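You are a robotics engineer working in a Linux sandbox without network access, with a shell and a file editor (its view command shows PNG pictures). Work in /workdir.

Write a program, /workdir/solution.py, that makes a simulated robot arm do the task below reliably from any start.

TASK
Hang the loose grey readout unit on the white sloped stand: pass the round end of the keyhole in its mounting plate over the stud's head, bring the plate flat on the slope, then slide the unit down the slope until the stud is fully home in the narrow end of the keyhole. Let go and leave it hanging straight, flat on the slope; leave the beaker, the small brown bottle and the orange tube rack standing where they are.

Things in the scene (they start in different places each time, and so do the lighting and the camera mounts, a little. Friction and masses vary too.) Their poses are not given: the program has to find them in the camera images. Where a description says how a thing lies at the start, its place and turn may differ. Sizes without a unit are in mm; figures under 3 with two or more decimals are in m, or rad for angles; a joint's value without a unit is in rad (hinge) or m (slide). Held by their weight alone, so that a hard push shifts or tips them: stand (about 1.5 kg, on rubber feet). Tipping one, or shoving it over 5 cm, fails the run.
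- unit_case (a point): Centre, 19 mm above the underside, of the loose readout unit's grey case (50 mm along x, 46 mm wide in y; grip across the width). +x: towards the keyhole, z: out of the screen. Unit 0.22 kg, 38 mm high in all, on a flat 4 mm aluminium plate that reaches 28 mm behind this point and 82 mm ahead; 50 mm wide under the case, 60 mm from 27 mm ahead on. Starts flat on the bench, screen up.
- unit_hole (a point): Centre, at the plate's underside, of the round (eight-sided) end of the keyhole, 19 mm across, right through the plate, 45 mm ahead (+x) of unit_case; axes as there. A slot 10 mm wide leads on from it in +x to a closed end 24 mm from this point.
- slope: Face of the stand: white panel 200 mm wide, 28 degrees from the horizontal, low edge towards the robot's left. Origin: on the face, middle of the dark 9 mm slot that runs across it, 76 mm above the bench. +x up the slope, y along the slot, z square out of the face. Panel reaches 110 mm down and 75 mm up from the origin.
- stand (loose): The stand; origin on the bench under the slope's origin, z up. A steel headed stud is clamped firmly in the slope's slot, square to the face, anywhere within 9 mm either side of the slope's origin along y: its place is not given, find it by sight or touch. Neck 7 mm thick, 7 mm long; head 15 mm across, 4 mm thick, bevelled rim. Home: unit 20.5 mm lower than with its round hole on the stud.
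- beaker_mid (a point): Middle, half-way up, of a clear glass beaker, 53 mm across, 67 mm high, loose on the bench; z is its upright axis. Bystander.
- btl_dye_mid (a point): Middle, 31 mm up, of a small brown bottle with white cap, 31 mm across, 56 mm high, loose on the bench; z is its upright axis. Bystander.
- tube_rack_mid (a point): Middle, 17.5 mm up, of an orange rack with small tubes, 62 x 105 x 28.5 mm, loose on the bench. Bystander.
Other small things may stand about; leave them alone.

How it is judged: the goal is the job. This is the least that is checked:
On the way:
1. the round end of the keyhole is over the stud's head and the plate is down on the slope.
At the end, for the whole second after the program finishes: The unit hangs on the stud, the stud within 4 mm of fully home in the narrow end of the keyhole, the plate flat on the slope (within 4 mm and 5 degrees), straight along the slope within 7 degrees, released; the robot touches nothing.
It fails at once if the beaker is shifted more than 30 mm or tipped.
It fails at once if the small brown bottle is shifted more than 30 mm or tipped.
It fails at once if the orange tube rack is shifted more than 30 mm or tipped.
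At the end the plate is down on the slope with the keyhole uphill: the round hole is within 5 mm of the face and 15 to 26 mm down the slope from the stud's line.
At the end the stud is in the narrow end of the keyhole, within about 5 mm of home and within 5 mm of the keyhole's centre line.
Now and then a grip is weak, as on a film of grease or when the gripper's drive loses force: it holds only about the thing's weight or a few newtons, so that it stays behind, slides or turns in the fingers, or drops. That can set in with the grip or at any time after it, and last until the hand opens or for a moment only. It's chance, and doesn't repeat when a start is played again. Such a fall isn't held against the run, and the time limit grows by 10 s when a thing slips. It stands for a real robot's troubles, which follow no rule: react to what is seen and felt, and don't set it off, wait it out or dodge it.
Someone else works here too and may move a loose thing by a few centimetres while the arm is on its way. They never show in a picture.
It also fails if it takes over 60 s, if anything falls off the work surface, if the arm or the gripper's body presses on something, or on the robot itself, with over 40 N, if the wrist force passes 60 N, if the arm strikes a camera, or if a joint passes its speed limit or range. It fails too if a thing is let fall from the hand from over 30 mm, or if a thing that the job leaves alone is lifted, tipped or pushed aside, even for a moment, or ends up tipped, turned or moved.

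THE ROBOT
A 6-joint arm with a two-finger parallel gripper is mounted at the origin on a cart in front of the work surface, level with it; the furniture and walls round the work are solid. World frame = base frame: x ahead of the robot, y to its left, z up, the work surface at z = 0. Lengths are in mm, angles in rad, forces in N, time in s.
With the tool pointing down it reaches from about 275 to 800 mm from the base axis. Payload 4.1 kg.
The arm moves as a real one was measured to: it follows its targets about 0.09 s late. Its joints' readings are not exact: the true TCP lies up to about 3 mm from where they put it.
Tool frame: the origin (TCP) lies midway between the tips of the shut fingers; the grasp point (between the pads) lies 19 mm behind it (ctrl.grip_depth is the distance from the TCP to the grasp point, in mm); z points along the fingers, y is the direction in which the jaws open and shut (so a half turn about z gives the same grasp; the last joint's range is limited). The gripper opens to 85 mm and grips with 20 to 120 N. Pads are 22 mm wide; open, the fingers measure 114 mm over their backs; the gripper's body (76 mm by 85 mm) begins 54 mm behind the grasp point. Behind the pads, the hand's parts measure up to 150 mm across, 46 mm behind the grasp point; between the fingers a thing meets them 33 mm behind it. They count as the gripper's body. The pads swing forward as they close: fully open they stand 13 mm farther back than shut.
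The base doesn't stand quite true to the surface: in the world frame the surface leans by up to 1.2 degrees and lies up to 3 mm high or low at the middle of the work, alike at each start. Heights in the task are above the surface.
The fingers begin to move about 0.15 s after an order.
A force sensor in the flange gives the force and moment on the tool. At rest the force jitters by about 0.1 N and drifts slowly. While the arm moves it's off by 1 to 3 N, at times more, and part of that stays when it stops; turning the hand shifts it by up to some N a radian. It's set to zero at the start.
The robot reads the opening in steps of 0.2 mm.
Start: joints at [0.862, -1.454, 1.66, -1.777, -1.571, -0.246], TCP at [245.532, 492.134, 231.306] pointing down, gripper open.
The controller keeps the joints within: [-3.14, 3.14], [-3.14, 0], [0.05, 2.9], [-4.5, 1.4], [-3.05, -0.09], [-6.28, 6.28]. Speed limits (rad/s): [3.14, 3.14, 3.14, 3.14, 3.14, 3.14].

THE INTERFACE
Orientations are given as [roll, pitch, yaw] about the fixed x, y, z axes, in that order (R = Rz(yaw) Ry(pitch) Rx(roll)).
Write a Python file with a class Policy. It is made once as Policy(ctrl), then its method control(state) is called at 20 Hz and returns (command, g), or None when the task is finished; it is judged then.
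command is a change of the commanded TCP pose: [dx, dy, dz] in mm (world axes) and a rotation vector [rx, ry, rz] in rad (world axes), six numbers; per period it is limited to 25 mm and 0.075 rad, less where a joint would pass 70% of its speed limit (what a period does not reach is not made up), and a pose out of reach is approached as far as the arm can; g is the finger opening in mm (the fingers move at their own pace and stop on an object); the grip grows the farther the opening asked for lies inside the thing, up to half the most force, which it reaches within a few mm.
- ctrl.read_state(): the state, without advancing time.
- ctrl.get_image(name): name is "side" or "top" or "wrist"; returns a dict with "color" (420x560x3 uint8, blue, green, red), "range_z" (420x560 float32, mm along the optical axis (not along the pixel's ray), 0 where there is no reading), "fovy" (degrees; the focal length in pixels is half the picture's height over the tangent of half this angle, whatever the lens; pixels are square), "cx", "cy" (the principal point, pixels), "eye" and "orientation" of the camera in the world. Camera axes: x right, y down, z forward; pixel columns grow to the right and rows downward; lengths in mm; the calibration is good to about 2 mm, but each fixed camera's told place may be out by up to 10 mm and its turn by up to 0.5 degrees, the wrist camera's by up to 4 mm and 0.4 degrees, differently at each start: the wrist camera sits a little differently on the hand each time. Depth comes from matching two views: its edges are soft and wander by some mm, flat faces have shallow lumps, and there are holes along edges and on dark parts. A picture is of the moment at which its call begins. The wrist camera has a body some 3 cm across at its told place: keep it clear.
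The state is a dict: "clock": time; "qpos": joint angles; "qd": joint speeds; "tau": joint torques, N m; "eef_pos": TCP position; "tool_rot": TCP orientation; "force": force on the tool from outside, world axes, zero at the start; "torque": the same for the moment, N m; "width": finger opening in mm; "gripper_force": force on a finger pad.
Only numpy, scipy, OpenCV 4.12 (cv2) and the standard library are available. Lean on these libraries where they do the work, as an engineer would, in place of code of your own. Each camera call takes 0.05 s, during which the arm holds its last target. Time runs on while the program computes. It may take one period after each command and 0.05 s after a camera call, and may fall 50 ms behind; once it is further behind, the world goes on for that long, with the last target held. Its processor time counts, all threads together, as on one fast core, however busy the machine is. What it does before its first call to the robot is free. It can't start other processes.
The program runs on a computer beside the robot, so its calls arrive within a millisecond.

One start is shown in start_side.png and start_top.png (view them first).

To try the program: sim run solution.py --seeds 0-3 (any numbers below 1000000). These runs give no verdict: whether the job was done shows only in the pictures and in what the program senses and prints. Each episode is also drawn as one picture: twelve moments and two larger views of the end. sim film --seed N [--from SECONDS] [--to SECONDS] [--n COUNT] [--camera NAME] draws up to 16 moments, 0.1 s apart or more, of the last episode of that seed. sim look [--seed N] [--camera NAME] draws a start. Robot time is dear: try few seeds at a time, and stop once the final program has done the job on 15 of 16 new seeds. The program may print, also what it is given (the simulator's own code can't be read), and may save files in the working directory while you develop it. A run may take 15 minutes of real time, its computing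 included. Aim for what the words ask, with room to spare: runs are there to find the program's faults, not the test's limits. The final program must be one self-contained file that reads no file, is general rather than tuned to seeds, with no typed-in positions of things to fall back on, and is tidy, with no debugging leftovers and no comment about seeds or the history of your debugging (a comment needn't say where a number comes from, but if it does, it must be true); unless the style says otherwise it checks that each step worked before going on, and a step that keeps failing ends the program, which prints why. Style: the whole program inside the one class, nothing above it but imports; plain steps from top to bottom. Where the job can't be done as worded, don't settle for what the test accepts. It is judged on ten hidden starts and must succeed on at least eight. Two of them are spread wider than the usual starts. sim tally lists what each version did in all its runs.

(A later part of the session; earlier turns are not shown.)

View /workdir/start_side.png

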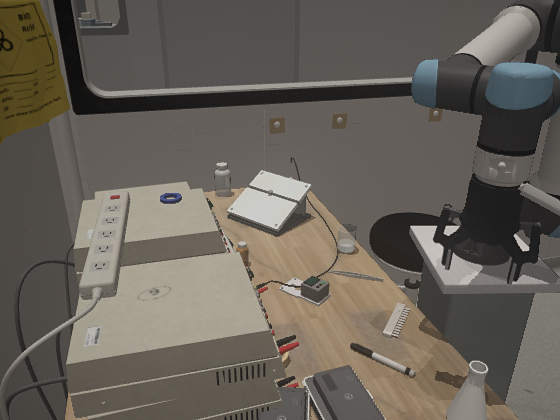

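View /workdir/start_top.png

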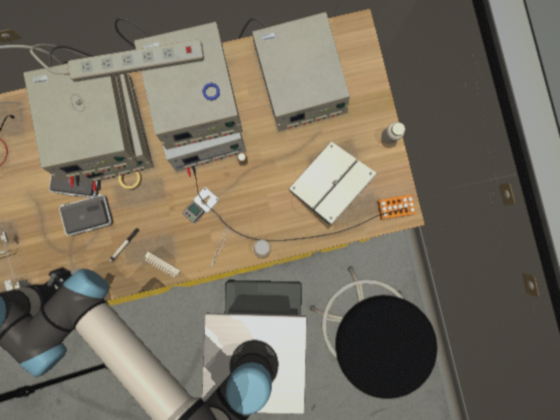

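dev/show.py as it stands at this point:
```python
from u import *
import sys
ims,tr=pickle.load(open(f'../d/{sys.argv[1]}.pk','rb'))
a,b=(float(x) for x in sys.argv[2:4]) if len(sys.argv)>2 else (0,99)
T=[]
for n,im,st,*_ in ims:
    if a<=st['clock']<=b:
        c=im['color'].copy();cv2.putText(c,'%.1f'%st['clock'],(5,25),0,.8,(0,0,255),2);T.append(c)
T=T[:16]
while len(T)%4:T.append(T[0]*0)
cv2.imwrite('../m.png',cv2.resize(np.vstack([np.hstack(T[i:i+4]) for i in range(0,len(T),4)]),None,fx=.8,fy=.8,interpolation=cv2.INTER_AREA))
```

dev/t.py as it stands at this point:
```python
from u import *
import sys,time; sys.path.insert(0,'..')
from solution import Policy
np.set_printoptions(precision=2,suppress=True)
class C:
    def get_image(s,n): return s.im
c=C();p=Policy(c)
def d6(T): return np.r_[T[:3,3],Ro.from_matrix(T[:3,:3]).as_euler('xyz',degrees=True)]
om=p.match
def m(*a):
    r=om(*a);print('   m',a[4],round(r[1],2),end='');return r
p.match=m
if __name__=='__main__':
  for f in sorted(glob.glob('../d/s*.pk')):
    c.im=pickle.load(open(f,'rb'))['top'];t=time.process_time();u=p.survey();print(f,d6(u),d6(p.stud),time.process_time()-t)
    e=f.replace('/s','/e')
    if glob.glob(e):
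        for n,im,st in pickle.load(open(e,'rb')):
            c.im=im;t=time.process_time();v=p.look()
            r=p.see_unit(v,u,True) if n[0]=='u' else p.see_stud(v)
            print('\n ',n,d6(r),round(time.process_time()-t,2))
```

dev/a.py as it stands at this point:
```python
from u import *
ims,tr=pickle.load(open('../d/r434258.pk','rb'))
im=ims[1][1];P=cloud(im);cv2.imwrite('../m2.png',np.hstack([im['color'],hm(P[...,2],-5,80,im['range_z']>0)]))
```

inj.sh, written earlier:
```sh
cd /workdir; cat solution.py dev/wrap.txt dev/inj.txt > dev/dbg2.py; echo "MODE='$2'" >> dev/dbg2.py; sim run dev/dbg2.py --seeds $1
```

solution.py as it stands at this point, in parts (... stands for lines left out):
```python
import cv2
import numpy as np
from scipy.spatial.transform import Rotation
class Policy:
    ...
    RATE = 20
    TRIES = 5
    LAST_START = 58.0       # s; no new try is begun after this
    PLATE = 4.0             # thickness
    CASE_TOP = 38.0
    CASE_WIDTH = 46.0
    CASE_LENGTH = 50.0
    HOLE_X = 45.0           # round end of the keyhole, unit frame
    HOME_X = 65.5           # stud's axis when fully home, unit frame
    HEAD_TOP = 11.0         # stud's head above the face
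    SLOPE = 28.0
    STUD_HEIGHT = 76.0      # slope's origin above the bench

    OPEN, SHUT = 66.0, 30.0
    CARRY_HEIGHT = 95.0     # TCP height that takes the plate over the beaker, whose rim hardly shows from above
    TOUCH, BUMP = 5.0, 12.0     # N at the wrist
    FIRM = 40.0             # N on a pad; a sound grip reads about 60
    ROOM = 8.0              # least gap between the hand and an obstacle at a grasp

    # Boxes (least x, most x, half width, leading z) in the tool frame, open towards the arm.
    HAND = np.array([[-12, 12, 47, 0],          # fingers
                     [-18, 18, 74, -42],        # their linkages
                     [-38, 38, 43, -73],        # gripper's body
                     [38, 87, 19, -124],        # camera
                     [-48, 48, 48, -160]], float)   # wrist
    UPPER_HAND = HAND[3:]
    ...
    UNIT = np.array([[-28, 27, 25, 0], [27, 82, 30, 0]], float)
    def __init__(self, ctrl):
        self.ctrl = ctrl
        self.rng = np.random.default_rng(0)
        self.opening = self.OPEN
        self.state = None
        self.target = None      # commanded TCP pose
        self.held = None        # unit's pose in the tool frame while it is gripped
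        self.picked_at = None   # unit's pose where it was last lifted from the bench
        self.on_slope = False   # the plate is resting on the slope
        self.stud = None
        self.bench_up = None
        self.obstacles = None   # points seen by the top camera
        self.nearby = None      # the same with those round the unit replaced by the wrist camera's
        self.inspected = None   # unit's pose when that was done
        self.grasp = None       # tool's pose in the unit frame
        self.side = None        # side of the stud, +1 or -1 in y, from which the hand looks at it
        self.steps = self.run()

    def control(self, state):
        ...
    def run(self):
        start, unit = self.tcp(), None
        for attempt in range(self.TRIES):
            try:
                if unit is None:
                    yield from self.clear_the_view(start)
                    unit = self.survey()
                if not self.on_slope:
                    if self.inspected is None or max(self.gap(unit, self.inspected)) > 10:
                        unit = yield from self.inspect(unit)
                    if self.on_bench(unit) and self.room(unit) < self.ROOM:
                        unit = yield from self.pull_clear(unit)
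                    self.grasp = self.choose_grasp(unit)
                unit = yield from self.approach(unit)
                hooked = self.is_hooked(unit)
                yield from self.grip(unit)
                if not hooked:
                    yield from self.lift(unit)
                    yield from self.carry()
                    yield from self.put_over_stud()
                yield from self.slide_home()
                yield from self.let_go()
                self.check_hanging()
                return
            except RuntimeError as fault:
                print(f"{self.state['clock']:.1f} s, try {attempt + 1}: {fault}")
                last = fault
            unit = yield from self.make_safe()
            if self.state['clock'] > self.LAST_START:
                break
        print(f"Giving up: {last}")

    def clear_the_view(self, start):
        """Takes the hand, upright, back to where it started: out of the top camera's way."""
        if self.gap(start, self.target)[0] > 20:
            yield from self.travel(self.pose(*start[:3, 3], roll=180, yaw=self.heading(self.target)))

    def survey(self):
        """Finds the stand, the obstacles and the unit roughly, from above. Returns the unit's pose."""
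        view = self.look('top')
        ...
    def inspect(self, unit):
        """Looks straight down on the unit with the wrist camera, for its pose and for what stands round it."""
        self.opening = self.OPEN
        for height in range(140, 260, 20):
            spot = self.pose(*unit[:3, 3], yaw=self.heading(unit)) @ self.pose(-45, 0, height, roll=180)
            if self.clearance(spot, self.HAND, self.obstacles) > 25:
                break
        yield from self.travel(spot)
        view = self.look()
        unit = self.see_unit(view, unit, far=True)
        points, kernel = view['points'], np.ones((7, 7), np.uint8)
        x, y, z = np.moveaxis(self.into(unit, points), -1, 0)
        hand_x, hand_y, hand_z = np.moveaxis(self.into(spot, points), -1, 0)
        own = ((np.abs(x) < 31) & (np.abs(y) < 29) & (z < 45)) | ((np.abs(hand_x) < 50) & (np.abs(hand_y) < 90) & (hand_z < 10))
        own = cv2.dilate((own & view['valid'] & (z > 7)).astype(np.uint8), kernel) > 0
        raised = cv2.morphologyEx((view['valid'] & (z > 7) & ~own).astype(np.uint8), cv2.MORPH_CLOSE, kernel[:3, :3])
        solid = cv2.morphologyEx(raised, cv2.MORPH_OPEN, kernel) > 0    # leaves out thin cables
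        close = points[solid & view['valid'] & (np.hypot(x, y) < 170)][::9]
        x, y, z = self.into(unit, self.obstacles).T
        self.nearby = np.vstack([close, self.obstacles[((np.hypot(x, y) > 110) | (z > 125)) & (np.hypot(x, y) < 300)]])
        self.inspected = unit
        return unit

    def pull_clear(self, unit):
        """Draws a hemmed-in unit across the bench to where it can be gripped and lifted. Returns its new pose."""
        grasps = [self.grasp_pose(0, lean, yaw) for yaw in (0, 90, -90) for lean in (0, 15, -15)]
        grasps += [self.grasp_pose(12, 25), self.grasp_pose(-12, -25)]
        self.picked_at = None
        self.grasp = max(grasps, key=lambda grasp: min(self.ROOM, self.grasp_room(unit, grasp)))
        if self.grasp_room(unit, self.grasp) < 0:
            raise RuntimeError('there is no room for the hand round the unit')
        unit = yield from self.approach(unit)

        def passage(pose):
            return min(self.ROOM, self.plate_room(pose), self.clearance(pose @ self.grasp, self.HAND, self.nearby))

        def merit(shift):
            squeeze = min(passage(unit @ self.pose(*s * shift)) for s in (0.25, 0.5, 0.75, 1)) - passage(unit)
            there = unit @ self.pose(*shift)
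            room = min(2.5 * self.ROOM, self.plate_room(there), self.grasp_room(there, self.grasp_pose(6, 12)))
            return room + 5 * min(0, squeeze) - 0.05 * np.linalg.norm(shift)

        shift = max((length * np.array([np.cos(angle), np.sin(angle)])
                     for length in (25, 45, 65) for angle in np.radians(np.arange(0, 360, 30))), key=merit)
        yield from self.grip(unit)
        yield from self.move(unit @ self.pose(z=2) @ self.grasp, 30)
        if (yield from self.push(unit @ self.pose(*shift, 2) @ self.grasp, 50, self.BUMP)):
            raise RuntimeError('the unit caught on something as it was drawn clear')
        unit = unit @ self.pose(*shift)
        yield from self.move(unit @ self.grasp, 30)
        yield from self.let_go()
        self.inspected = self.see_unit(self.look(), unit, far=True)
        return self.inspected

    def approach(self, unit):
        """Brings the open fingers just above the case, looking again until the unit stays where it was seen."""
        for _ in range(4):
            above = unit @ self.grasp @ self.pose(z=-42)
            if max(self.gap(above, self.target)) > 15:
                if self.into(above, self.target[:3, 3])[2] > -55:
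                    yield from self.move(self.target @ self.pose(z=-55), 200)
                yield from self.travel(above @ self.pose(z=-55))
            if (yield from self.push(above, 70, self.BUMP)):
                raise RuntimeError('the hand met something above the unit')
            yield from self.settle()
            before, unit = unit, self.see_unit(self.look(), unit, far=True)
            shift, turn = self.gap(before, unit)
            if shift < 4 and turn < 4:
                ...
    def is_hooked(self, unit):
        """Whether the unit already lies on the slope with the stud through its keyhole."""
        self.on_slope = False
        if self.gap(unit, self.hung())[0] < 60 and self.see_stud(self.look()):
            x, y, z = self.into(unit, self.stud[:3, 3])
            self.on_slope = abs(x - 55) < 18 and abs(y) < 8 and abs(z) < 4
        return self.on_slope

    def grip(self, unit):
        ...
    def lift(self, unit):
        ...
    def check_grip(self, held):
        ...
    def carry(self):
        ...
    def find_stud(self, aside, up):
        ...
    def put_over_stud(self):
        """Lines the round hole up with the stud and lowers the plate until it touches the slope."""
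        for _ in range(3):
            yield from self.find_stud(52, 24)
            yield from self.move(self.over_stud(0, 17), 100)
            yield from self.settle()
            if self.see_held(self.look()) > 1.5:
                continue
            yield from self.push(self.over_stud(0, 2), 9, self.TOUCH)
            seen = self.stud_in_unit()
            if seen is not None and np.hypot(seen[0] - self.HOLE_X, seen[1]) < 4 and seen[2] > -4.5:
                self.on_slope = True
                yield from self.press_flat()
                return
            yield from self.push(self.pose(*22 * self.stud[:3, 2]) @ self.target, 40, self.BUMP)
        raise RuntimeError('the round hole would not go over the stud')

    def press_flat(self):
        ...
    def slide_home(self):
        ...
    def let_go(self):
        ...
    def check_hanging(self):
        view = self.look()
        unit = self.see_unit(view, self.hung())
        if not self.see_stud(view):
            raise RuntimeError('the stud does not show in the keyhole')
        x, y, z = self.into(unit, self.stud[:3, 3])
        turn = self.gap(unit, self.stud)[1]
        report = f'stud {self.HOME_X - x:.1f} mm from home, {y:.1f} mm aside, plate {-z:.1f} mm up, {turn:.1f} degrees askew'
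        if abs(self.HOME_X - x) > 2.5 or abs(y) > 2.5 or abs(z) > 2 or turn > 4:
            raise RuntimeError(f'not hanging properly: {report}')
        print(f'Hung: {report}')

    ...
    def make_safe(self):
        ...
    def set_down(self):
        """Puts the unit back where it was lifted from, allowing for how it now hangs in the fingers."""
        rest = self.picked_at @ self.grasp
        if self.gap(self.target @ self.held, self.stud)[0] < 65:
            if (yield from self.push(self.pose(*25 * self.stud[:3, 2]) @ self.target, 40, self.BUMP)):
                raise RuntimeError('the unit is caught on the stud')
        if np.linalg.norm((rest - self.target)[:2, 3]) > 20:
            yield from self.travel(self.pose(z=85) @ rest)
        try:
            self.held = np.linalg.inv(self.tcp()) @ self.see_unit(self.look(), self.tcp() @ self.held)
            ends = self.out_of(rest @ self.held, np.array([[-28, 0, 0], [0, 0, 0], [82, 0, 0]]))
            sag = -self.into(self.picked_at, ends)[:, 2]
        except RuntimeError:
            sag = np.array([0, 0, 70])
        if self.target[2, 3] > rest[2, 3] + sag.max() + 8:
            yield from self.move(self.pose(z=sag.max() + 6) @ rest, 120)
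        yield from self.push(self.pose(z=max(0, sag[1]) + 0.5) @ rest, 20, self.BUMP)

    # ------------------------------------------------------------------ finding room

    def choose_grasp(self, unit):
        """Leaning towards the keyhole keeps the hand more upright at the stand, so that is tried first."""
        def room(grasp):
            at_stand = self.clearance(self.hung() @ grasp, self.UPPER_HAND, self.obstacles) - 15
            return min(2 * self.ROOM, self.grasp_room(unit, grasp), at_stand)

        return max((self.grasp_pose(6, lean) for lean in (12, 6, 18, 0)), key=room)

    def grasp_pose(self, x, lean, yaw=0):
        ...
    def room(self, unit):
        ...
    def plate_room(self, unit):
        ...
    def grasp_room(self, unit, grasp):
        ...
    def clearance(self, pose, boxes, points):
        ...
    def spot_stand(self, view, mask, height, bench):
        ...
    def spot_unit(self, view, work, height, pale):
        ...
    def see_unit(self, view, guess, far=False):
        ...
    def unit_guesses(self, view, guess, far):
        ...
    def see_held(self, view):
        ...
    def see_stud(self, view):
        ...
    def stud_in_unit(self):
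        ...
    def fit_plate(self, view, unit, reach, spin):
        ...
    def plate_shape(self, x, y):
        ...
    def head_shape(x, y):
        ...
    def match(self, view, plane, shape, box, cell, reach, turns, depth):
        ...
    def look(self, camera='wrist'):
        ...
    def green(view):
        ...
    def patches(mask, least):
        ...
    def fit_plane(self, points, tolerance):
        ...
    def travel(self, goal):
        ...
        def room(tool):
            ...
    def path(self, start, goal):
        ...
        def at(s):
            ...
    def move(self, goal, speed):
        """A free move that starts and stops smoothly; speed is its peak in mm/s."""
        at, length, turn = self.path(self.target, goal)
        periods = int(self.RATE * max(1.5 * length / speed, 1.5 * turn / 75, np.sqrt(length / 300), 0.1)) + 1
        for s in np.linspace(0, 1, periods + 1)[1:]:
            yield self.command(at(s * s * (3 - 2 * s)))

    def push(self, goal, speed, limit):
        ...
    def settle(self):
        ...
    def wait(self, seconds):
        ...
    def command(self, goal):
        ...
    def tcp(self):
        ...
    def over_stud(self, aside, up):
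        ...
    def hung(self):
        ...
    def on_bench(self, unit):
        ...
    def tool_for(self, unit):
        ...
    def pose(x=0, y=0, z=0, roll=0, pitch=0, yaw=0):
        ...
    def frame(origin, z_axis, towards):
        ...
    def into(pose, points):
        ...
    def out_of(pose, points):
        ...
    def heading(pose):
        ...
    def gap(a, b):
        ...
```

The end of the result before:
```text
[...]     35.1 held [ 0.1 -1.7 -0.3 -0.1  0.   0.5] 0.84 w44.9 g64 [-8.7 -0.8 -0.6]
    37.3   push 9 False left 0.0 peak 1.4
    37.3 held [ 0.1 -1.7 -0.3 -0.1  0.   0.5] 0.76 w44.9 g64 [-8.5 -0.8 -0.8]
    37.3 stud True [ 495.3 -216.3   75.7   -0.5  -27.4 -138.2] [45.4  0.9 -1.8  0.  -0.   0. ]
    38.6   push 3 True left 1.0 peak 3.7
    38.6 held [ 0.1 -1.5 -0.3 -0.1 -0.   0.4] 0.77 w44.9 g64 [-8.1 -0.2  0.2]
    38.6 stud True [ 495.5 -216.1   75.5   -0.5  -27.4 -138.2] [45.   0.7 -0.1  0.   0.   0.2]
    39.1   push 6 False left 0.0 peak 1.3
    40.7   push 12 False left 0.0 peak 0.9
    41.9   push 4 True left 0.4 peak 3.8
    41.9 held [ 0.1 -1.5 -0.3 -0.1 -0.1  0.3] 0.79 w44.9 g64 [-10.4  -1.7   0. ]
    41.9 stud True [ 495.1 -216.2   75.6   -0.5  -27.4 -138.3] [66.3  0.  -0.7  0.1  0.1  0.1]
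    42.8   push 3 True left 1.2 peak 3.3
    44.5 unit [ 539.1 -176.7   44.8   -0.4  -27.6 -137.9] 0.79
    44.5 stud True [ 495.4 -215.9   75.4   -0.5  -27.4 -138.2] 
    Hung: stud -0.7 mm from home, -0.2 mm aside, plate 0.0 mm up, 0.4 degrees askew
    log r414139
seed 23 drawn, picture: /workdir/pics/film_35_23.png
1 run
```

```bash
cd /workdir; python3 - <<'E'
s=open('solution.py').read()
def sub(a,b,new):
    global s
    i=s.index(a);j=s.index(b,i);s=s[:i]+new+s[j:]
def rep(a,b):
    global s
    assert s.count(a)==1,a
    s=s.replace(a,b)
rep("    TOUCH, BUMP = 5.0, 12.0     # N at the wrist\n","    TOUCH, BUMP, CRASH = 5.0, 12.0, 20.0    # N at the wrist\n")
rep("abs(y) < 8 and abs(z) < 4","abs(y) < 8 and abs(z) < 5")
sub("        yield from self.let_go()\n        if self.inspected is None","        if np.linalg.norm((rest",'''        try:
            yield from self.let_go()
            unit = self.see_unit(self.look(), self.target @ self.pose(z=45) @ np.linalg.inv(self.grasp))
            self.is_hooked(unit)
        except RuntimeError:
            self.on_slope = False
            return None
        return None if self.inspected is None else unit

    def set_down(self):
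        """Puts the unit back where it was lifted from, unless the stud already holds it."""
        rest = self.picked_at @ self.grasp
        if self.gap(self.target, self.hung() @ self.grasp)[0] < 90:
            self.find_in_hand()
            if self.is_hooked(self.tcp() @ self.held):
                return
            if (yield from self.push(self.pose(*25 * self.stud[:3, 2]) @ self.target, 30, self.BUMP)):
                raise RuntimeError('the unit is caught on the stud')
''')
sub("        try:\n            self.held = np.linalg.inv(self.tcp()) @ self.see_unit","        if self.target[2, 3] > rest",'''        if self.find_in_hand():
            ends = self.out_of(rest @ self.held, np.array([[-28, 0, 0], [0, 0, 0], [82, 0, 0]]))
            sag = -self.into(self.picked_at, ends)[:, 2]
        else:
            sag = np.array([0, 0, 70])      # it may be hanging nose down
''')
rep('''    # ------------------------------------------------------------------ finding room''','''    def find_in_hand(self):
        """Updates the unit's pose in the hand, however far it has slipped. Returns whether it was seen."""
        try:
            self.held = np.linalg.inv(self.tcp()) @ self.see_unit(self.look(), self.tcp() @ self.held)
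        except RuntimeError:
            return False
        return True

    # ------------------------------------------------------------------ finding room''')
rep("        self.grasp = None       #","        self.grasp = self.grasp_pose(6, 12)     #")
rep("""        for s in np.linspace(0, 1, periods + 1)[1:]:
            yield self.command(at(s * s * (3 - 2 * s)))
""","""        rest, ahead = np.array(self.state['force']), (goal - self.target)[:3, 3] / max(length, 1)
        sent = [self.target] * 3
        for s in np.linspace(0, 1, periods + 1)[1:]:
            sent.append(at(s * s * (3 - 2 * s)))
            yield self.command(sent[-1])
            if (rest - self.state['force']) @ ahead > self.CRASH:
                for earlier in sent[-2:-5:-1]:
                    yield self.command(earlier)
                raise RuntimeError('the hand has run into something')
""")
open('solution.py','w').write(s)
E
sed -i 's/+1.9/+3.8/' dev/inj.txt; bash dev/inj.sh 22 down | tail -32
```

```text
    32.8 held [-0.3 -1.8 -0.4  0.1 -0.   0.3] 0.80 w45.1 g62 [ 1.2  0.7 -1.2]
    32.8 stud True [ 615.9 -230.4   70.9   -0.5  -27.8 -138.3] [ 37.3  83.4 -55.4   0.5   0.3   1. ]
    33.8 held [-0.1 -0.9 -0.5  0.1 -0.1 -0. ] 0.83 w45.1 g62 [ 1.8  0.8 -1.1]
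    33.8 stud True [ 615.7 -230.9   71.2   -0.5  -27.8 -138.2] [ 45.1  51.7 -23.7   0.1   0.1   0.4]
    34.9 held [-0.3 -1.4 -0.4  0.1 -0.   0.3] 0.83 w45.1 g62 [ 2.1  0.9 -2.6]
    36.9   push 9 False left 0.0 peak 3.4
    36.9   low plate score 0.56 (10, 8)
    36.9 held [-12.8  -1.7  -2.5   0.1  -0.1   1. ] 0.78 w47.4 g0 [2.4 0.5 0.6]
    36.9 stud True [ 615.6 -231.5   71.3   -0.5  -27.8 -138.2] [57.9 -0.1 -0.  -0.   0.  -0.7]
    37.9   push 40 True left 7.3 peak 13.0
    39.1   low plate score 0.00 (10, 8)
    39.1 held [-22.3  -1.8 -11.    0.2   2.1   1. ] 0.79 w44.2 g63 [  1.9   0.7 -16.5]
    39.1 s, try 4: the unit has slipped 25 mm and 2 degrees in the fingers
    39.1 held [-22.3  -1.5 -11.1   0.2   2.    0.7] 0.79 w44.2 g63 [  1.9   0.7 -16.5]
    39.1 stud True [ 596.3 -181.    72.4   -0.5  -27.4 -138.7] [38.8  2.2 -3.  -0.1 -1.6 -0.2]
    41.4   low plate score 0.00 (10, 8)
    41.4 unit [ 639.7 -141.3   40.8   -1.   -28.  -137.7] 0.77
    41.4 stud True [ 596.4 -180.6   71.8   -0.5  -27.8 -138.6] 
    41.4   grasp [  2.   -0.    9.4 180.   12.    0. ] room 109
    43.9   push 70 False left 0.0 peak 1.5
    44.1 unit [ 640.3 -141.5   40.8   -0.9  -27.9 -137.7] 0.78
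    44.1 stud True [ 597.  -180.4   71.6   -0.5  -27.8 -138.7] 
    45.5   push 45 False left 0.0 peak 1.4
    46.3 held [-0.1 -1.6 -0.1  0.   0.1  0.7] 0.80 w45.2 g62 [2.5 1.1 2.3]
    46.3 stud True [ 597.2 -180.4   71.5   -0.5  -27.8 -138.7] [65.7  0.5 -0.1 -0.1 -0.  -1.5]
    47.0   push 3 True left 0.8 peak 3.3
    48.6 unit [ 639.7 -140.6   40.7   -1.2  -28.  -137.1] 0.79
    48.6 stud True [ 596.8 -180.5   71.7   -0.5  -27.8 -138.7] 
    Hung: stud -0.8 mm from home, 0.0 mm aside, plate 0.1 mm up, 1.4 degrees askew
    log r431143
seed 22 drawn, picture: /workdir/pics/film_36_22.png
1 run
```

```bash
cd /workdir; python3 - <<'E'
s=open('solution.py').read()
def rep(a,b):
    global s
    assert s.count(a)==1,a
    s=s.replace(a,b)
rep("""            x, y, z = self.into(unit, self.stud[:3, 3])
            self.on_slope = abs(x - 55) < 18 and abs(y) < 8 and abs(z) < 5
        return self.on_slope
""",'''            self.on_slope = self.in_keyhole(*self.into(unit, self.stud[:3, 3]))
        return self.on_slope

    def in_keyhole(self, x, y, z):
        """Whether a stud with its foot at this point of the unit frame has its head through the keyhole."""
        return self.HOLE_X - 6 < x < self.HOME_X + 5 and abs(y) < 6 and abs(z) < 5
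''')
rep("np.hypot(seen[0] - self.HOLE_X, seen[1]) < 4 and seen[2] > -4.5:","self.in_keyhole(*seen):")
rep("""            yield from self.push(self.pose(*22 * self.stud[:3, 2]) @ self.target, 40, self.BUMP)
        raise RuntimeError('the round hole would not go over the stud')
""",'''            yield from self.back_off()
        raise RuntimeError('the round hole would not go over the stud')

    def back_off(self):
        """Lifts the plate square off the slope, clear of the stud's head."""
        if (yield from self.push(self.pose(*22 * self.stud[:3, 2]) @ self.target, 25, 2 * self.TOUCH)):
            raise RuntimeError('the unit is caught on the stud')
''')
rep("""            if (yield from self.push(self.pose(*25 * self.stud[:3, 2]) @ self.target, 30, self.BUMP)):
                raise RuntimeError('the unit is caught on the stud')
""","""            yield from self.back_off()
""")
open('solution.py','w').write(s)
E
cd dev; python3 show.py r431143 0 30; cd ..;  bash dev/inj.sh 22 down
```

View /workdir/m.png

```text
seed 22: ran (35.67 s, 3.57 s of it while the program computed)
  peaks (forces smoothed over 0.04 s; joint_speed as a share of its limit): {'wrist_N': 7.35, 'joint_speed': 0.36}
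  printed:
    2.4 unit [475.5 143.5  -1.4   0.4  -0.6  35.7] 0.74
    2.4   room plate -19 [35, 35, 35, 34] 3375
    2.4   grasp [  0.  -0.   9. 180.   0.   0.] room 40
    4.3   push 70 False left 0.0 peak 1.6
    4.6 unit [475.1 143.2  -1.6   0.6  -0.6  35.3] 0.76
    6.2   push 45 False left 0.0 peak 1.5
    8.6   push 50 False left 0.0 peak 1.3
    10.4 unit [438.7 195.5  -1.1   0.4  -0.6  36.3] 0.83
    10.4   grasp [  2.   -0.    9.4 180.   12.    0. ] room 35
    12.3   push 70 False left 0.0 peak 1.6
    12.5 unit [438.4 195.8  -0.8   0.6  -0.7  36. ] 0.83
    13.9   push 45 False left 0.0 peak 1.1
    14.7 held [-0.2 -1.3 -0.1  0.1  0.2  0.3] 0.84 w45.1 g64 [-0.6  0.4  4.9]
    15.4   push 45 False left 0.0 peak 7.1
    15.4 held [-0.5 -1.  -0.  -0.   0.2 -0. ] 0.82 w45.1 g63 [-0.8 -0.1 -1.8]
    16.5 held [-0.4 -0.6 -0.1  0.1  0.1 -0.1] 0.80 w45.1 g63 [-0.6  0.6 -1.8]
    20.7 held [-0.4 -2.4 -0.1  0.1  0.1  1.6] 0.80 w45.1 g63 [ 2.3  1.4 -2.1]
    20.7 stud True [ 616.1 -230.3   70.8   -0.5  -27.7 -138.2] [ 39.3  83.  -55.3   0.6   0.4  -0.7]
    21.8 held [-0.4 -1.3 -0.2  0.   0.1  0.2] 0.82 w45.1 g63 [ 2.   1.9 -1.6]
    21.8 stud True [ 615.8 -230.8   71.1   -0.5  -27.8 -138.1] [ 44.3  52.4 -23.7   0.1  -0.1   1.5]
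    23.0 held [-0.4 -1.4 -0.2 -0.   0.1  0.3] 0.83 w45.1 g63 [ 1.2  1.1 -1.8]
    24.9   push 9 False left 0.0 peak 2.8
    24.9   low plate score 0.04 (10, 8)
    24.9 held [-20.8  -1.4  -2.4  -0.1  -0.1   1.2] 0.80 w47.4 g0 [1.5 1.4 0.3]
    24.9 s, try 1: the unit has slipped 21 mm and 1 degrees in the fingers
    24.9 held [-20.8  -1.4  -2.3  -0.1  -0.1   1.2] 0.79 w47.4 g0 [1.5 1.4 0.3]
    24.9 stud True [ 615.5 -231.3   71.4   -0.5  -27.8 -138.2] [66.  -1.  -0.   0.   0.2 -0.9]
    27.1   low plate score 0.02 (10, 8)
    27.1 unit [ 658.9 -192.    40.6   -1.2  -27.7 -136.9] 0.78
    27.1 stud True [ 615.8 -231.4   71.2   -0.5  -27.7 -138.2] 
    27.1   grasp [  2.   -0.    9.4 180.   12.    0. ] room 38
    29.4   push 70 False left 0.0 peak 2.2
    29.6 unit [ 659.3 -192.4   40.4   -1.   -27.9 -137.2] 0.78
    29.6 stud True [ 615.8 -231.4   71.2   -0.5  -27.8 -138.2] 
    31.2   push 45 False left 0.0 peak 1.4
    32.0 held [-0.  -1.1 -0.3 -0.  -0.   0.4] 0.80 w45.1 g63 [2.9 0.8 2.4]
    32.0 stud True [ 615.8 -231.4   71.2   -0.5  -27.8 -138.2] [66.1 -0.4 -0.1 -0.   0.1 -1.2]
    32.6   push 3 True left 0.4 peak 3.9
    34.2 unit [ 658.8 -191.7   40.5   -1.2  -27.8 -136.7] 0.78
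    34.2 stud True [ 615.8 -231.4   71.3   -0.5  -27.8 -138.2] 
    Hung: stud -0.6 mm from home, -0.7 mm aside, plate 0.0 mm up, 1.3 degrees askew
    log r431143
seed 22 drawn, picture: /workdir/pics/film_37_22.png
1 run
```

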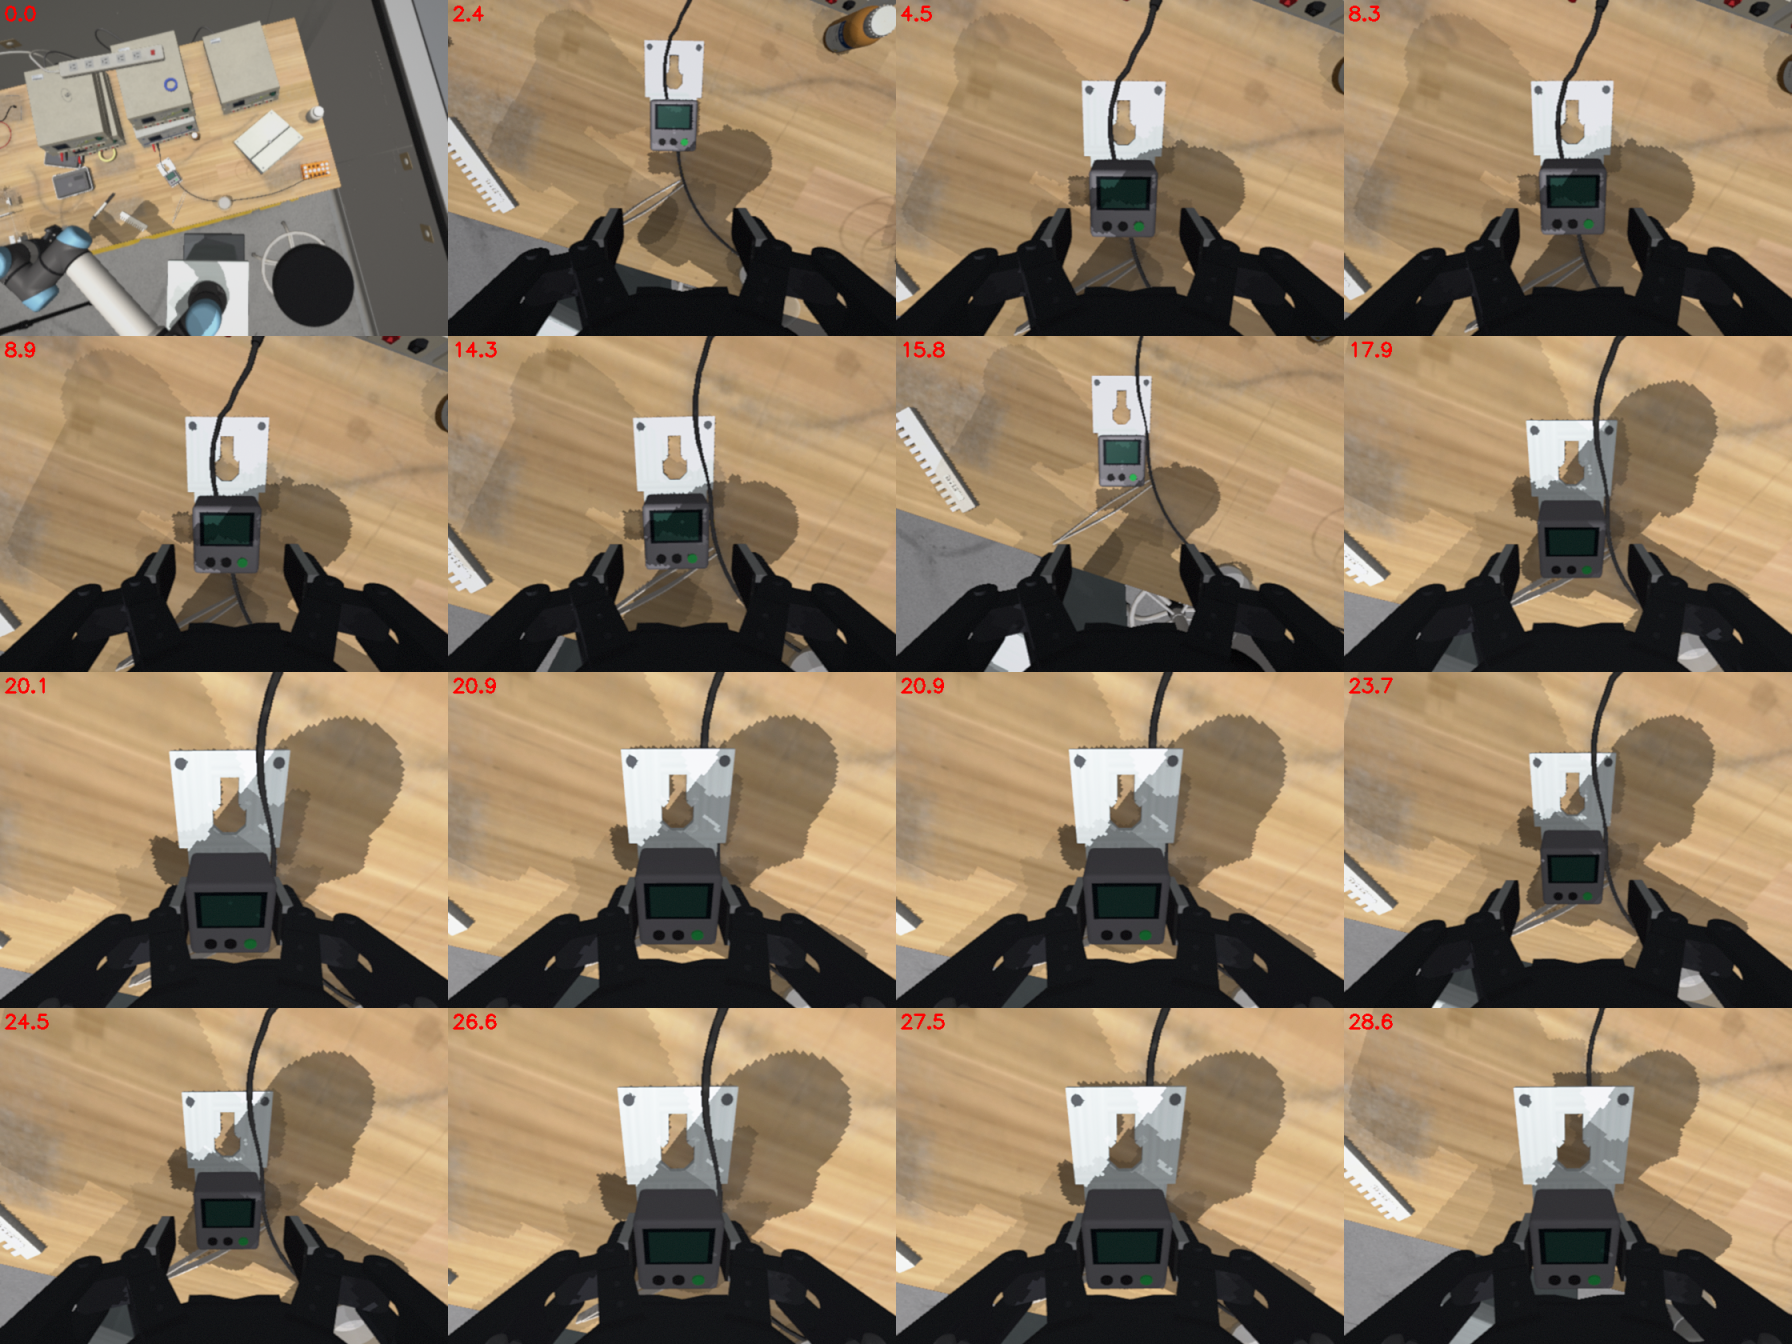

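```bash
cd /workdir; python3 - <<'E'
s=open('solution.py').read()
def sub(a,b,new):
    global s
    i=s.index(a);j=s.index(b,i);s=s[:i]+new+s[j:]
def rep(a,b):
    global s
    assert s.count(a)==1,a
    s=s.replace(a,b)
rep("TRIES = 5","TRIES = 7")
sub("        points, kernel = view","    def pull_clear",'''        self.nearby, self.inspected = self.surroundings(view, unit), unit
        return unit

''')
rep("    def choose_grasp(",'''    def surroundings(self, view, unit):
        """Points on whatever stands above the unit's plate: close by from the wrist, farther off from the survey."""
        def square(size):
            return np.ones((size, size), np.uint8)

        x, y, z = np.moveaxis(self.into(unit, view['points']), -1, 0)
        tool_x, tool_y, tool_z = np.moveaxis(self.into(self.tcp(), view['points']), -1, 0)
        raised = view['valid'] & (z > 7)
        case = (np.abs(x) < 31) & (np.abs(y) < 29) & (z < 45)
        hand = (np.abs(tool_x) < 50) & (np.abs(tool_y) < 90) & (tool_z < 10)
        raised &= cv2.dilate((raised & (case | hand)).astype(np.uint8), square(7)) == 0
        solid = cv2.morphologyEx(raised.astype(np.uint8), cv2.MORPH_CLOSE, square(3))
        solid = cv2.dilate(cv2.erode(solid, square(11)), square(19)) > 0    # drops thin cables, keeps corners
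        close = view['points'][raised & solid & (np.hypot(x, y) < 170)][::9]
        x, y, z = self.into(unit, self.obstacles).T
        return np.vstack([close, self.obstacles[((np.hypot(x, y) > 110) | (z > 125)) & (np.hypot(x, y) < 300)]])

    def choose_grasp(''')
open('solution.py','w').write(s)
E
sed -n 1,330p solution.py; awk 'length>120{print FILENAME": "FNR": "length}' solution.py
cd dev; cat > a.py <<'E'
from t import *
p.match=om
for tag in ('r418931','r432064','r431143','r410312'):
    ims,tr=pickle.load(open(f'../d/{tag}.pk','rb'))
    p.state=ims[0][2];p.target=p.tcp();c.im=ims[0][1];u=p.survey();p.state=ims[1][2];c.im=ims[1][1];v=p.look();u=p.see_unit(v,u,True);p.nearby=p.surroundings(v,u)
    print(tag,p.plate_room(u),[round(p.grasp_room(u,p.grasp_pose(6,l))) for l in (12,6,18,0)])
E
python3 a.py
```

```text
import cv2
import numpy as np
from scipy.spatial.transform import Rotation


class Policy:
    """Hangs the readout unit on the stand's stud.

    Poses are 4x4 matrices in the world, lengths in mm, angles in degrees.
    Unit frame: on the plate's underside below the case's centre, x to the keyhole, z out of the screen.
    Stud frame: on the slope's face at the stud's axis, x up the slope, z out of the face.
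    Steps are generators that yield one command a period and raise RuntimeError when their check fails.
    """

    RATE = 20
    TRIES = 7
    LAST_START = 58.0       # s; no new try is begun after this

    PLATE = 4.0             # thickness
    CASE_TOP = 38.0
    CASE_WIDTH = 46.0
    CASE_LENGTH = 50.0
    HOLE_X = 45.0           # round end of the keyhole, unit frame
    HOME_X = 65.5           # stud's axis when fully home, unit frame
    HEAD_TOP = 11.0         # stud's head above the face
    SLOPE = 28.0
    STUD_HEIGHT = 76.0      # slope's origin above the bench

    OPEN, SHUT = 66.0, 30.0
    CARRY_HEIGHT = 95.0     # TCP height that takes the plate over the beaker, whose rim hardly shows from above
    TOUCH, BUMP, CRASH = 5.0, 12.0, 20.0    # N at the wrist
    FIRM = 40.0             # N on a pad; a sound grip reads about 60
    ROOM = 8.0              # least gap between the hand and an obstacle at a grasp

    # Boxes (least x, most x, half width, leading z) in the tool frame, open towards the arm.
    HAND = np.array([[-12, 12, 47, 0],          # fingers
                     [-18, 18, 74, -42],        # their linkages
                     [-38, 38, 43, -73],        # gripper's body
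                     [38, 87, 19, -124],        # camera
                     [-48, 48, 48, -160]], float)   # wrist
    UPPER_HAND = HAND[3:]
    # The same for the unit, in its own frame turned upside down.
    UNIT = np.array([[-28, 27, 25, 0], [27, 82, 30, 0]], float)

    def __init__(self, ctrl):
        self.ctrl = ctrl
        self.rng = np.random.default_rng(0)
        self.opening = self.OPEN
        self.state = None
        self.target = None      # commanded TCP pose
        self.held = None        # unit's pose in the tool frame while it is gripped
        self.picked_at = None   # unit's pose where it was last lifted from the bench
        self.on_slope = False   # the plate is resting on the slope
        self.stud = None
        self.bench_up = None
        self.obstacles = None   # points seen by the top camera
        self.nearby = None      # the same with those round the unit replaced by the wrist camera's
        self.inspected = None   # unit's pose when that was done
        self.grasp = self.grasp_pose(6, 12)     # tool's pose in the unit frame
        self.side = None        # side of the stud, +1 or -1 in y, from which the hand looks at it
        self.steps = self.run()

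    def control(self, state):
        self.state = state
        if self.target is None:
            self.target = self.tcp()
        return next(self.steps, None)

    # ------------------------------------------------------------------ the job

    def run(self):
        start, unit = self.tcp(), None
        for attempt in range(self.TRIES):
            try:
                if unit is None:
                    yield from self.clear_the_view(start)
                    unit = self.survey()
                if not self.on_slope:
                    if self.inspected is None or max(self.gap(unit, self.inspected)) > 10:
                        unit = yield from self.inspect(unit)
                    if self.on_bench(unit) and self.room(unit) < self.ROOM:
                        unit = yield from self.pull_clear(unit)
                    self.grasp = self.choose_grasp(unit)
                unit = yield from self.approach(unit)
                hooked = self.is_hooked(unit)
                yield from self.grip(unit)
                if not hooked:
                    yield from self.lift(unit)
                    yield from self.carry()
                    yield from self.put_over_stud()
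                yield from self.slide_home()
                yield from self.let_go()
                self.check_hanging()
                return
            except RuntimeError as fault:
                print(f"{self.state['clock']:.1f} s, try {attempt + 1}: {fault}")
                last = fault
            unit = yield from self.make_safe()
            if self.state['clock'] > self.LAST_START:
                break
        print(f"Giving up: {last}")

    def clear_the_view(self, start):
        """Takes the hand, upright, back to where it started: out of the top camera's way."""
        if self.gap(start, self.target)[0] > 20:
            yield from self.travel(self.pose(*start[:3, 3], roll=180, yaw=self.heading(self.target)))

    def survey(self):
        """Finds the stand, the obstacles and the unit roughly, from above. Returns the unit's pose."""
        view = self.look('top')
        points = view['points']
        work = view['valid'] & (points[..., 0] > 250) & (np.hypot(points[..., 0], points[..., 1]) < 900)
        centre, self.bench_up = self.fit_plane(points[work & (np.abs(points[..., 2]) < 25)], 4.0)
        height = cv2.medianBlur(np.where(view['valid'], (points - centre) @ self.bench_up, 0).astype(np.float32), 3)
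        pale = cv2.cvtColor(view['color'], cv2.COLOR_BGR2HSV)[..., 1] < 50
        self.stud = self.spot_stand(view, work & pale, height, centre)
        unit = self.spot_unit(view, work, height, pale)
        self.inspected = None
        local = self.into(unit, points)
        own = (np.abs(local[..., 0]) < 40) & (np.abs(local[..., 1]) < 38) & (local[..., 2] < 55)
        below_hand = points[..., 2] < self.target[2, 3]
        self.obstacles = points[work & (height > 20) & below_hand & ~own][::2]
        return unit

    def inspect(self, unit):
        """Looks straight down on the unit with the wrist camera, for its pose and for what stands round it."""
        self.opening = self.OPEN
        for height in range(140, 260, 20):
            spot = self.pose(*unit[:3, 3], yaw=self.heading(unit)) @ self.pose(-45, 0, height, roll=180)
            if self.clearance(spot, self.HAND, self.obstacles) > 25:
                break
        yield from self.travel(spot)
        view = self.look()
        unit = self.see_unit(view, unit, far=True)
        self.nearby, self.inspected = self.surroundings(view, unit), unit
        return unit

    def pull_clear(self, unit):
        """Draws a hemmed-in unit across the bench to where it can be gripped and lifted. Returns its new pose."""
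        grasps = [self.grasp_pose(0, lean, yaw) for yaw in (0, 90, -90) for lean in (0, 15, -15)]
        grasps += [self.grasp_pose(12, 25), self.grasp_pose(-12, -25)]
        self.picked_at = None
        self.grasp = max(grasps, key=lambda grasp: min(self.ROOM, self.grasp_room(unit, grasp)))
        if self.grasp_room(unit, self.grasp) < 0:
            raise RuntimeError('there is no room for the hand round the unit')
        unit = yield from self.approach(unit)

        def passage(pose):
            return min(self.ROOM, self.plate_room(pose), self.clearance(pose @ self.grasp, self.HAND, self.nearby))

        def merit(shift):
            squeeze = min(passage(unit @ self.pose(*s * shift)) for s in (0.25, 0.5, 0.75, 1)) - passage(unit)
            there = unit @ self.pose(*shift)
            room = min(2.5 * self.ROOM, self.plate_room(there), self.grasp_room(there, self.grasp_pose(6, 12)))
            return room + 5 * min(0, squeeze) - 0.05 * np.linalg.norm(shift)

        shift = max((length * np.array([np.cos(angle), np.sin(angle)])
                     for length in (25, 45, 65) for angle in np.radians(np.arange(0, 360, 30))), key=merit)
        yield from self.grip(unit)
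        yield from self.move(unit @ self.pose(z=2) @ self.grasp, 30)
        if (yield from self.push(unit @ self.pose(*shift, 2) @ self.grasp, 50, self.BUMP)):
            raise RuntimeError('the unit caught on something as it was drawn clear')
        unit = unit @ self.pose(*shift)
        yield from self.move(unit @ self.grasp, 30)
        yield from self.let_go()
        self.inspected = self.see_unit(self.look(), unit, far=True)
        return self.inspected

    def approach(self, unit):
        """Brings the open fingers just above the case, looking again until the unit stays where it was seen."""
        for _ in range(4):
            above = unit @ self.grasp @ self.pose(z=-42)
            if max(self.gap(above, self.target)) > 15:
                if self.into(above, self.target[:3, 3])[2] > -55:
                    yield from self.move(self.target @ self.pose(z=-55), 200)
                yield from self.travel(above @ self.pose(z=-55))
            if (yield from self.push(above, 70, self.BUMP)):
                raise RuntimeError('the hand met something above the unit')
            yield from self.settle()
            before, unit = unit, self.see_unit(self.look(), unit, far=True)
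            shift, turn = self.gap(before, unit)
            if shift < 4 and turn < 4:
                return unit
            if self.on_bench(unit) and self.grasp_room(unit, self.grasp) < self.ROOM / 2:
                raise RuntimeError('the unit has been moved up against something')
        raise RuntimeError('the unit does not stay in one place')

    def is_hooked(self, unit):
        """Whether the unit already lies on the slope with the stud through its keyhole."""
        self.on_slope = False
        if self.gap(unit, self.hung())[0] < 60 and self.see_stud(self.look()):
            self.on_slope = self.in_keyhole(*self.into(unit, self.stud[:3, 3]))
        return self.on_slope

    def in_keyhole(self, x, y, z):
        """Whether a stud with its foot at this point of the unit frame has its head through the keyhole."""
        return self.HOLE_X - 6 < x < self.HOME_X + 5 and abs(y) < 6 and abs(z) < 5

    def grip(self, unit):
        if (yield from self.push(unit @ self.grasp, 45, self.BUMP)):
            raise RuntimeError('the hand met something on its way down to the case')
        self.opening = self.SHUT
        yield from self.wait(0.8)
        if not self.CASE_WIDTH - 5 < self.state['width'] < self.CASE_LENGTH + 2:
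            raise RuntimeError(f"the fingers shut to {self.state['width']:.0f} mm, not on the case")
        if self.state['gripper_force'] < self.FIRM:
            raise RuntimeError(f"the grip is weak: {self.state['gripper_force']:.0f} N")
        self.held = np.linalg.inv(self.tcp()) @ unit

    def lift(self, unit):
        """Lifts in two stages and checks after each that the unit has come along unmoved."""
        if self.on_bench(unit):
            self.picked_at = unit
        self.see_held(self.look())
        held = self.held
        if (yield from self.push(self.pose(*18 * unit[:3, 2]) @ self.target, 45, self.BUMP)):
            raise RuntimeError('the unit caught on something in the lift')
        self.check_grip(held)
        yield from self.move(self.pose(z=max(25, self.CARRY_HEIGHT - self.target[2, 3])) @ self.target, 150)
        yield from self.wait(0.2)
        self.check_grip(held)

    def check_grip(self, held):
        self.see_held(self.look())
        shift, turn = self.gap(held, self.held)
        if shift > 4 or turn > 4 or self.state['gripper_force'] < self.FIRM:
            raise RuntimeError(f"the grip gave way: {shift:.0f} mm, {turn:.0f} degrees, {self.state['gripper_force']:.0f} N")

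    def carry(self):
        """Takes the unit over the slope, to one side of the stud so that the camera sees both."""
        near = 1 if self.into(self.stud, self.target[:3, 3])[1] > 0 else -1
        self.side = max((near, -near), key=lambda side: min(
            25, self.clearance(self.over_stud(85 * side, 55), self.HAND, self.obstacles)))
        yield from self.travel(self.over_stud(85 * self.side, 55))
        yield from self.find_stud(85, 55)

    def find_stud(self, aside, up):
        """Measures unit and stud from beside the stud; from its other side if the plate hides it."""
        for _ in range(2):
            spot = self.over_stud(aside * self.side, up)
            if max(self.gap(spot, self.target)) > 1:
                yield from self.move(spot, 120)
                yield from self.settle()
            if self.stud_in_unit() is not None:
                return
            self.side = -self.side
        self.inspected = None
        raise RuntimeError('the wrist camera does not find the stud')

    def put_over_stud(self):
        """Lines the round hole up with the stud and lowers the plate until it touches the slope."""
        for _ in range(3):
            yield from self.find_stud(52, 24)
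            yield from self.move(self.over_stud(0, 17), 100)
            yield from self.settle()
            if self.see_held(self.look()) > 1.5:
                continue
            yield from self.push(self.over_stud(0, 2), 9, self.TOUCH)
            seen = self.stud_in_unit()
            if seen is not None and self.in_keyhole(*seen):
                self.on_slope = True
                yield from self.press_flat()
                return
            yield from self.back_off()
        raise RuntimeError('the round hole would not go over the stud')

    def back_off(self):
        """Lifts the plate square off the slope, clear of the stud's head."""
        if (yield from self.push(self.pose(*22 * self.stud[:3, 2]) @ self.target, 25, 2 * self.TOUCH)):
            raise RuntimeError('the unit is caught on the stud')

    def press_flat(self):
        """Feels for the face, then eases off so that the plate rests on it lightly."""
        z = self.into(self.stud, (self.target @ self.held)[:3, 3])[2]
        yield from self.push(self.pose(*-(z + 1.0) * self.stud[:3, 2]) @ self.target, 3, 3.0)

    def slide_home(self):
        """Centres the keyhole on the stud and slides the unit down the slope to the slot's end."""
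        for _ in range(3):
            seen = self.stud_in_unit()
            if seen is None:
                raise RuntimeError('the stud does not show in the keyhole')
            x, y, _ = seen
            if x > self.HOME_X - 1.5 and abs(y) < 2.5 and self.gap(self.tcp() @ self.held, self.stud)[1] < 3:
                yield from self.press_flat()
                return
            yield from self.push(self.tool_for(self.stud @ self.pose(-x, 0, 0.8)), 6, self.BUMP)
            if x < self.HOME_X - 3:
                if (yield from self.push(self.tool_for(self.stud @ self.pose(2.5 - self.HOME_X, 0, 0.8)), 12, self.TOUCH)):
                    continue
            yield from self.push(self.tool_for(self.stud @ self.pose(-1.0 - self.HOME_X, 0, 0.8)), 4, 3.5)
        raise RuntimeError('the unit would not slide home')

    def let_go(self):
        self.opening = self.OPEN
        self.held = None
        yield from self.wait(0.7)
        yield from self.move(self.target @ self.pose(z=-45), 100)
        yield from self.settle()

    def check_hanging(self):
        view = self.look()
        unit = self.see_unit(view, self.hung())
        if not self.see_stud(view):
            raise RuntimeError('the stud does not show in the keyhole')
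        x, y, z = self.into(unit, self.stud[:3, 3])
        turn = self.gap(unit, self.stud)[1]
        report = f'stud {self.HOME_X - x:.1f} mm from home, {y:.1f} mm aside, plate {-z:.1f} mm up, {turn:.1f} degrees askew'
        if abs(self.HOME_X - x) > 2.5 or abs(y) > 2.5 or abs(z) > 2 or turn > 4:
            raise RuntimeError(f'not hanging properly: {report}')
        print(f'Hung: {report}')

    # ------------------------------------------------------------------ after a fault

    def make_safe(self):
        """Leaves the unit resting and the hand open and clear. Returns the unit's pose, or None if a survey is due."""
        if self.held is not None and not self.on_slope and self.picked_at is not None:
            try:
                yield from self.set_down()
            except RuntimeError as fault:
                print(f"{self.state['clock']:.1f} s, setting down: {fault}")
        try:
            yield from self.let_go()
            unit = self.see_unit(self.look(), self.target @ self.pose(z=45) @ np.linalg.inv(self.grasp))
            self.is_hooked(unit)
        except RuntimeError:
            self.on_slope = False
            return None
        return None if self.inspected is None else unit

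solution.py: 227: 125
solution.py: 289: 123
solution.py: 308: 125
solution.py: 506: 125
r418931 -3.0150272672137532 [9, 10, 3, 10]
r432064 28.45871838700066 [-3, -3, -2, -3]
r431143 41.06390956439701 [55, 66, 43, 79]
r410312 36.581640603892794 [15, 12, 18, 8]
```

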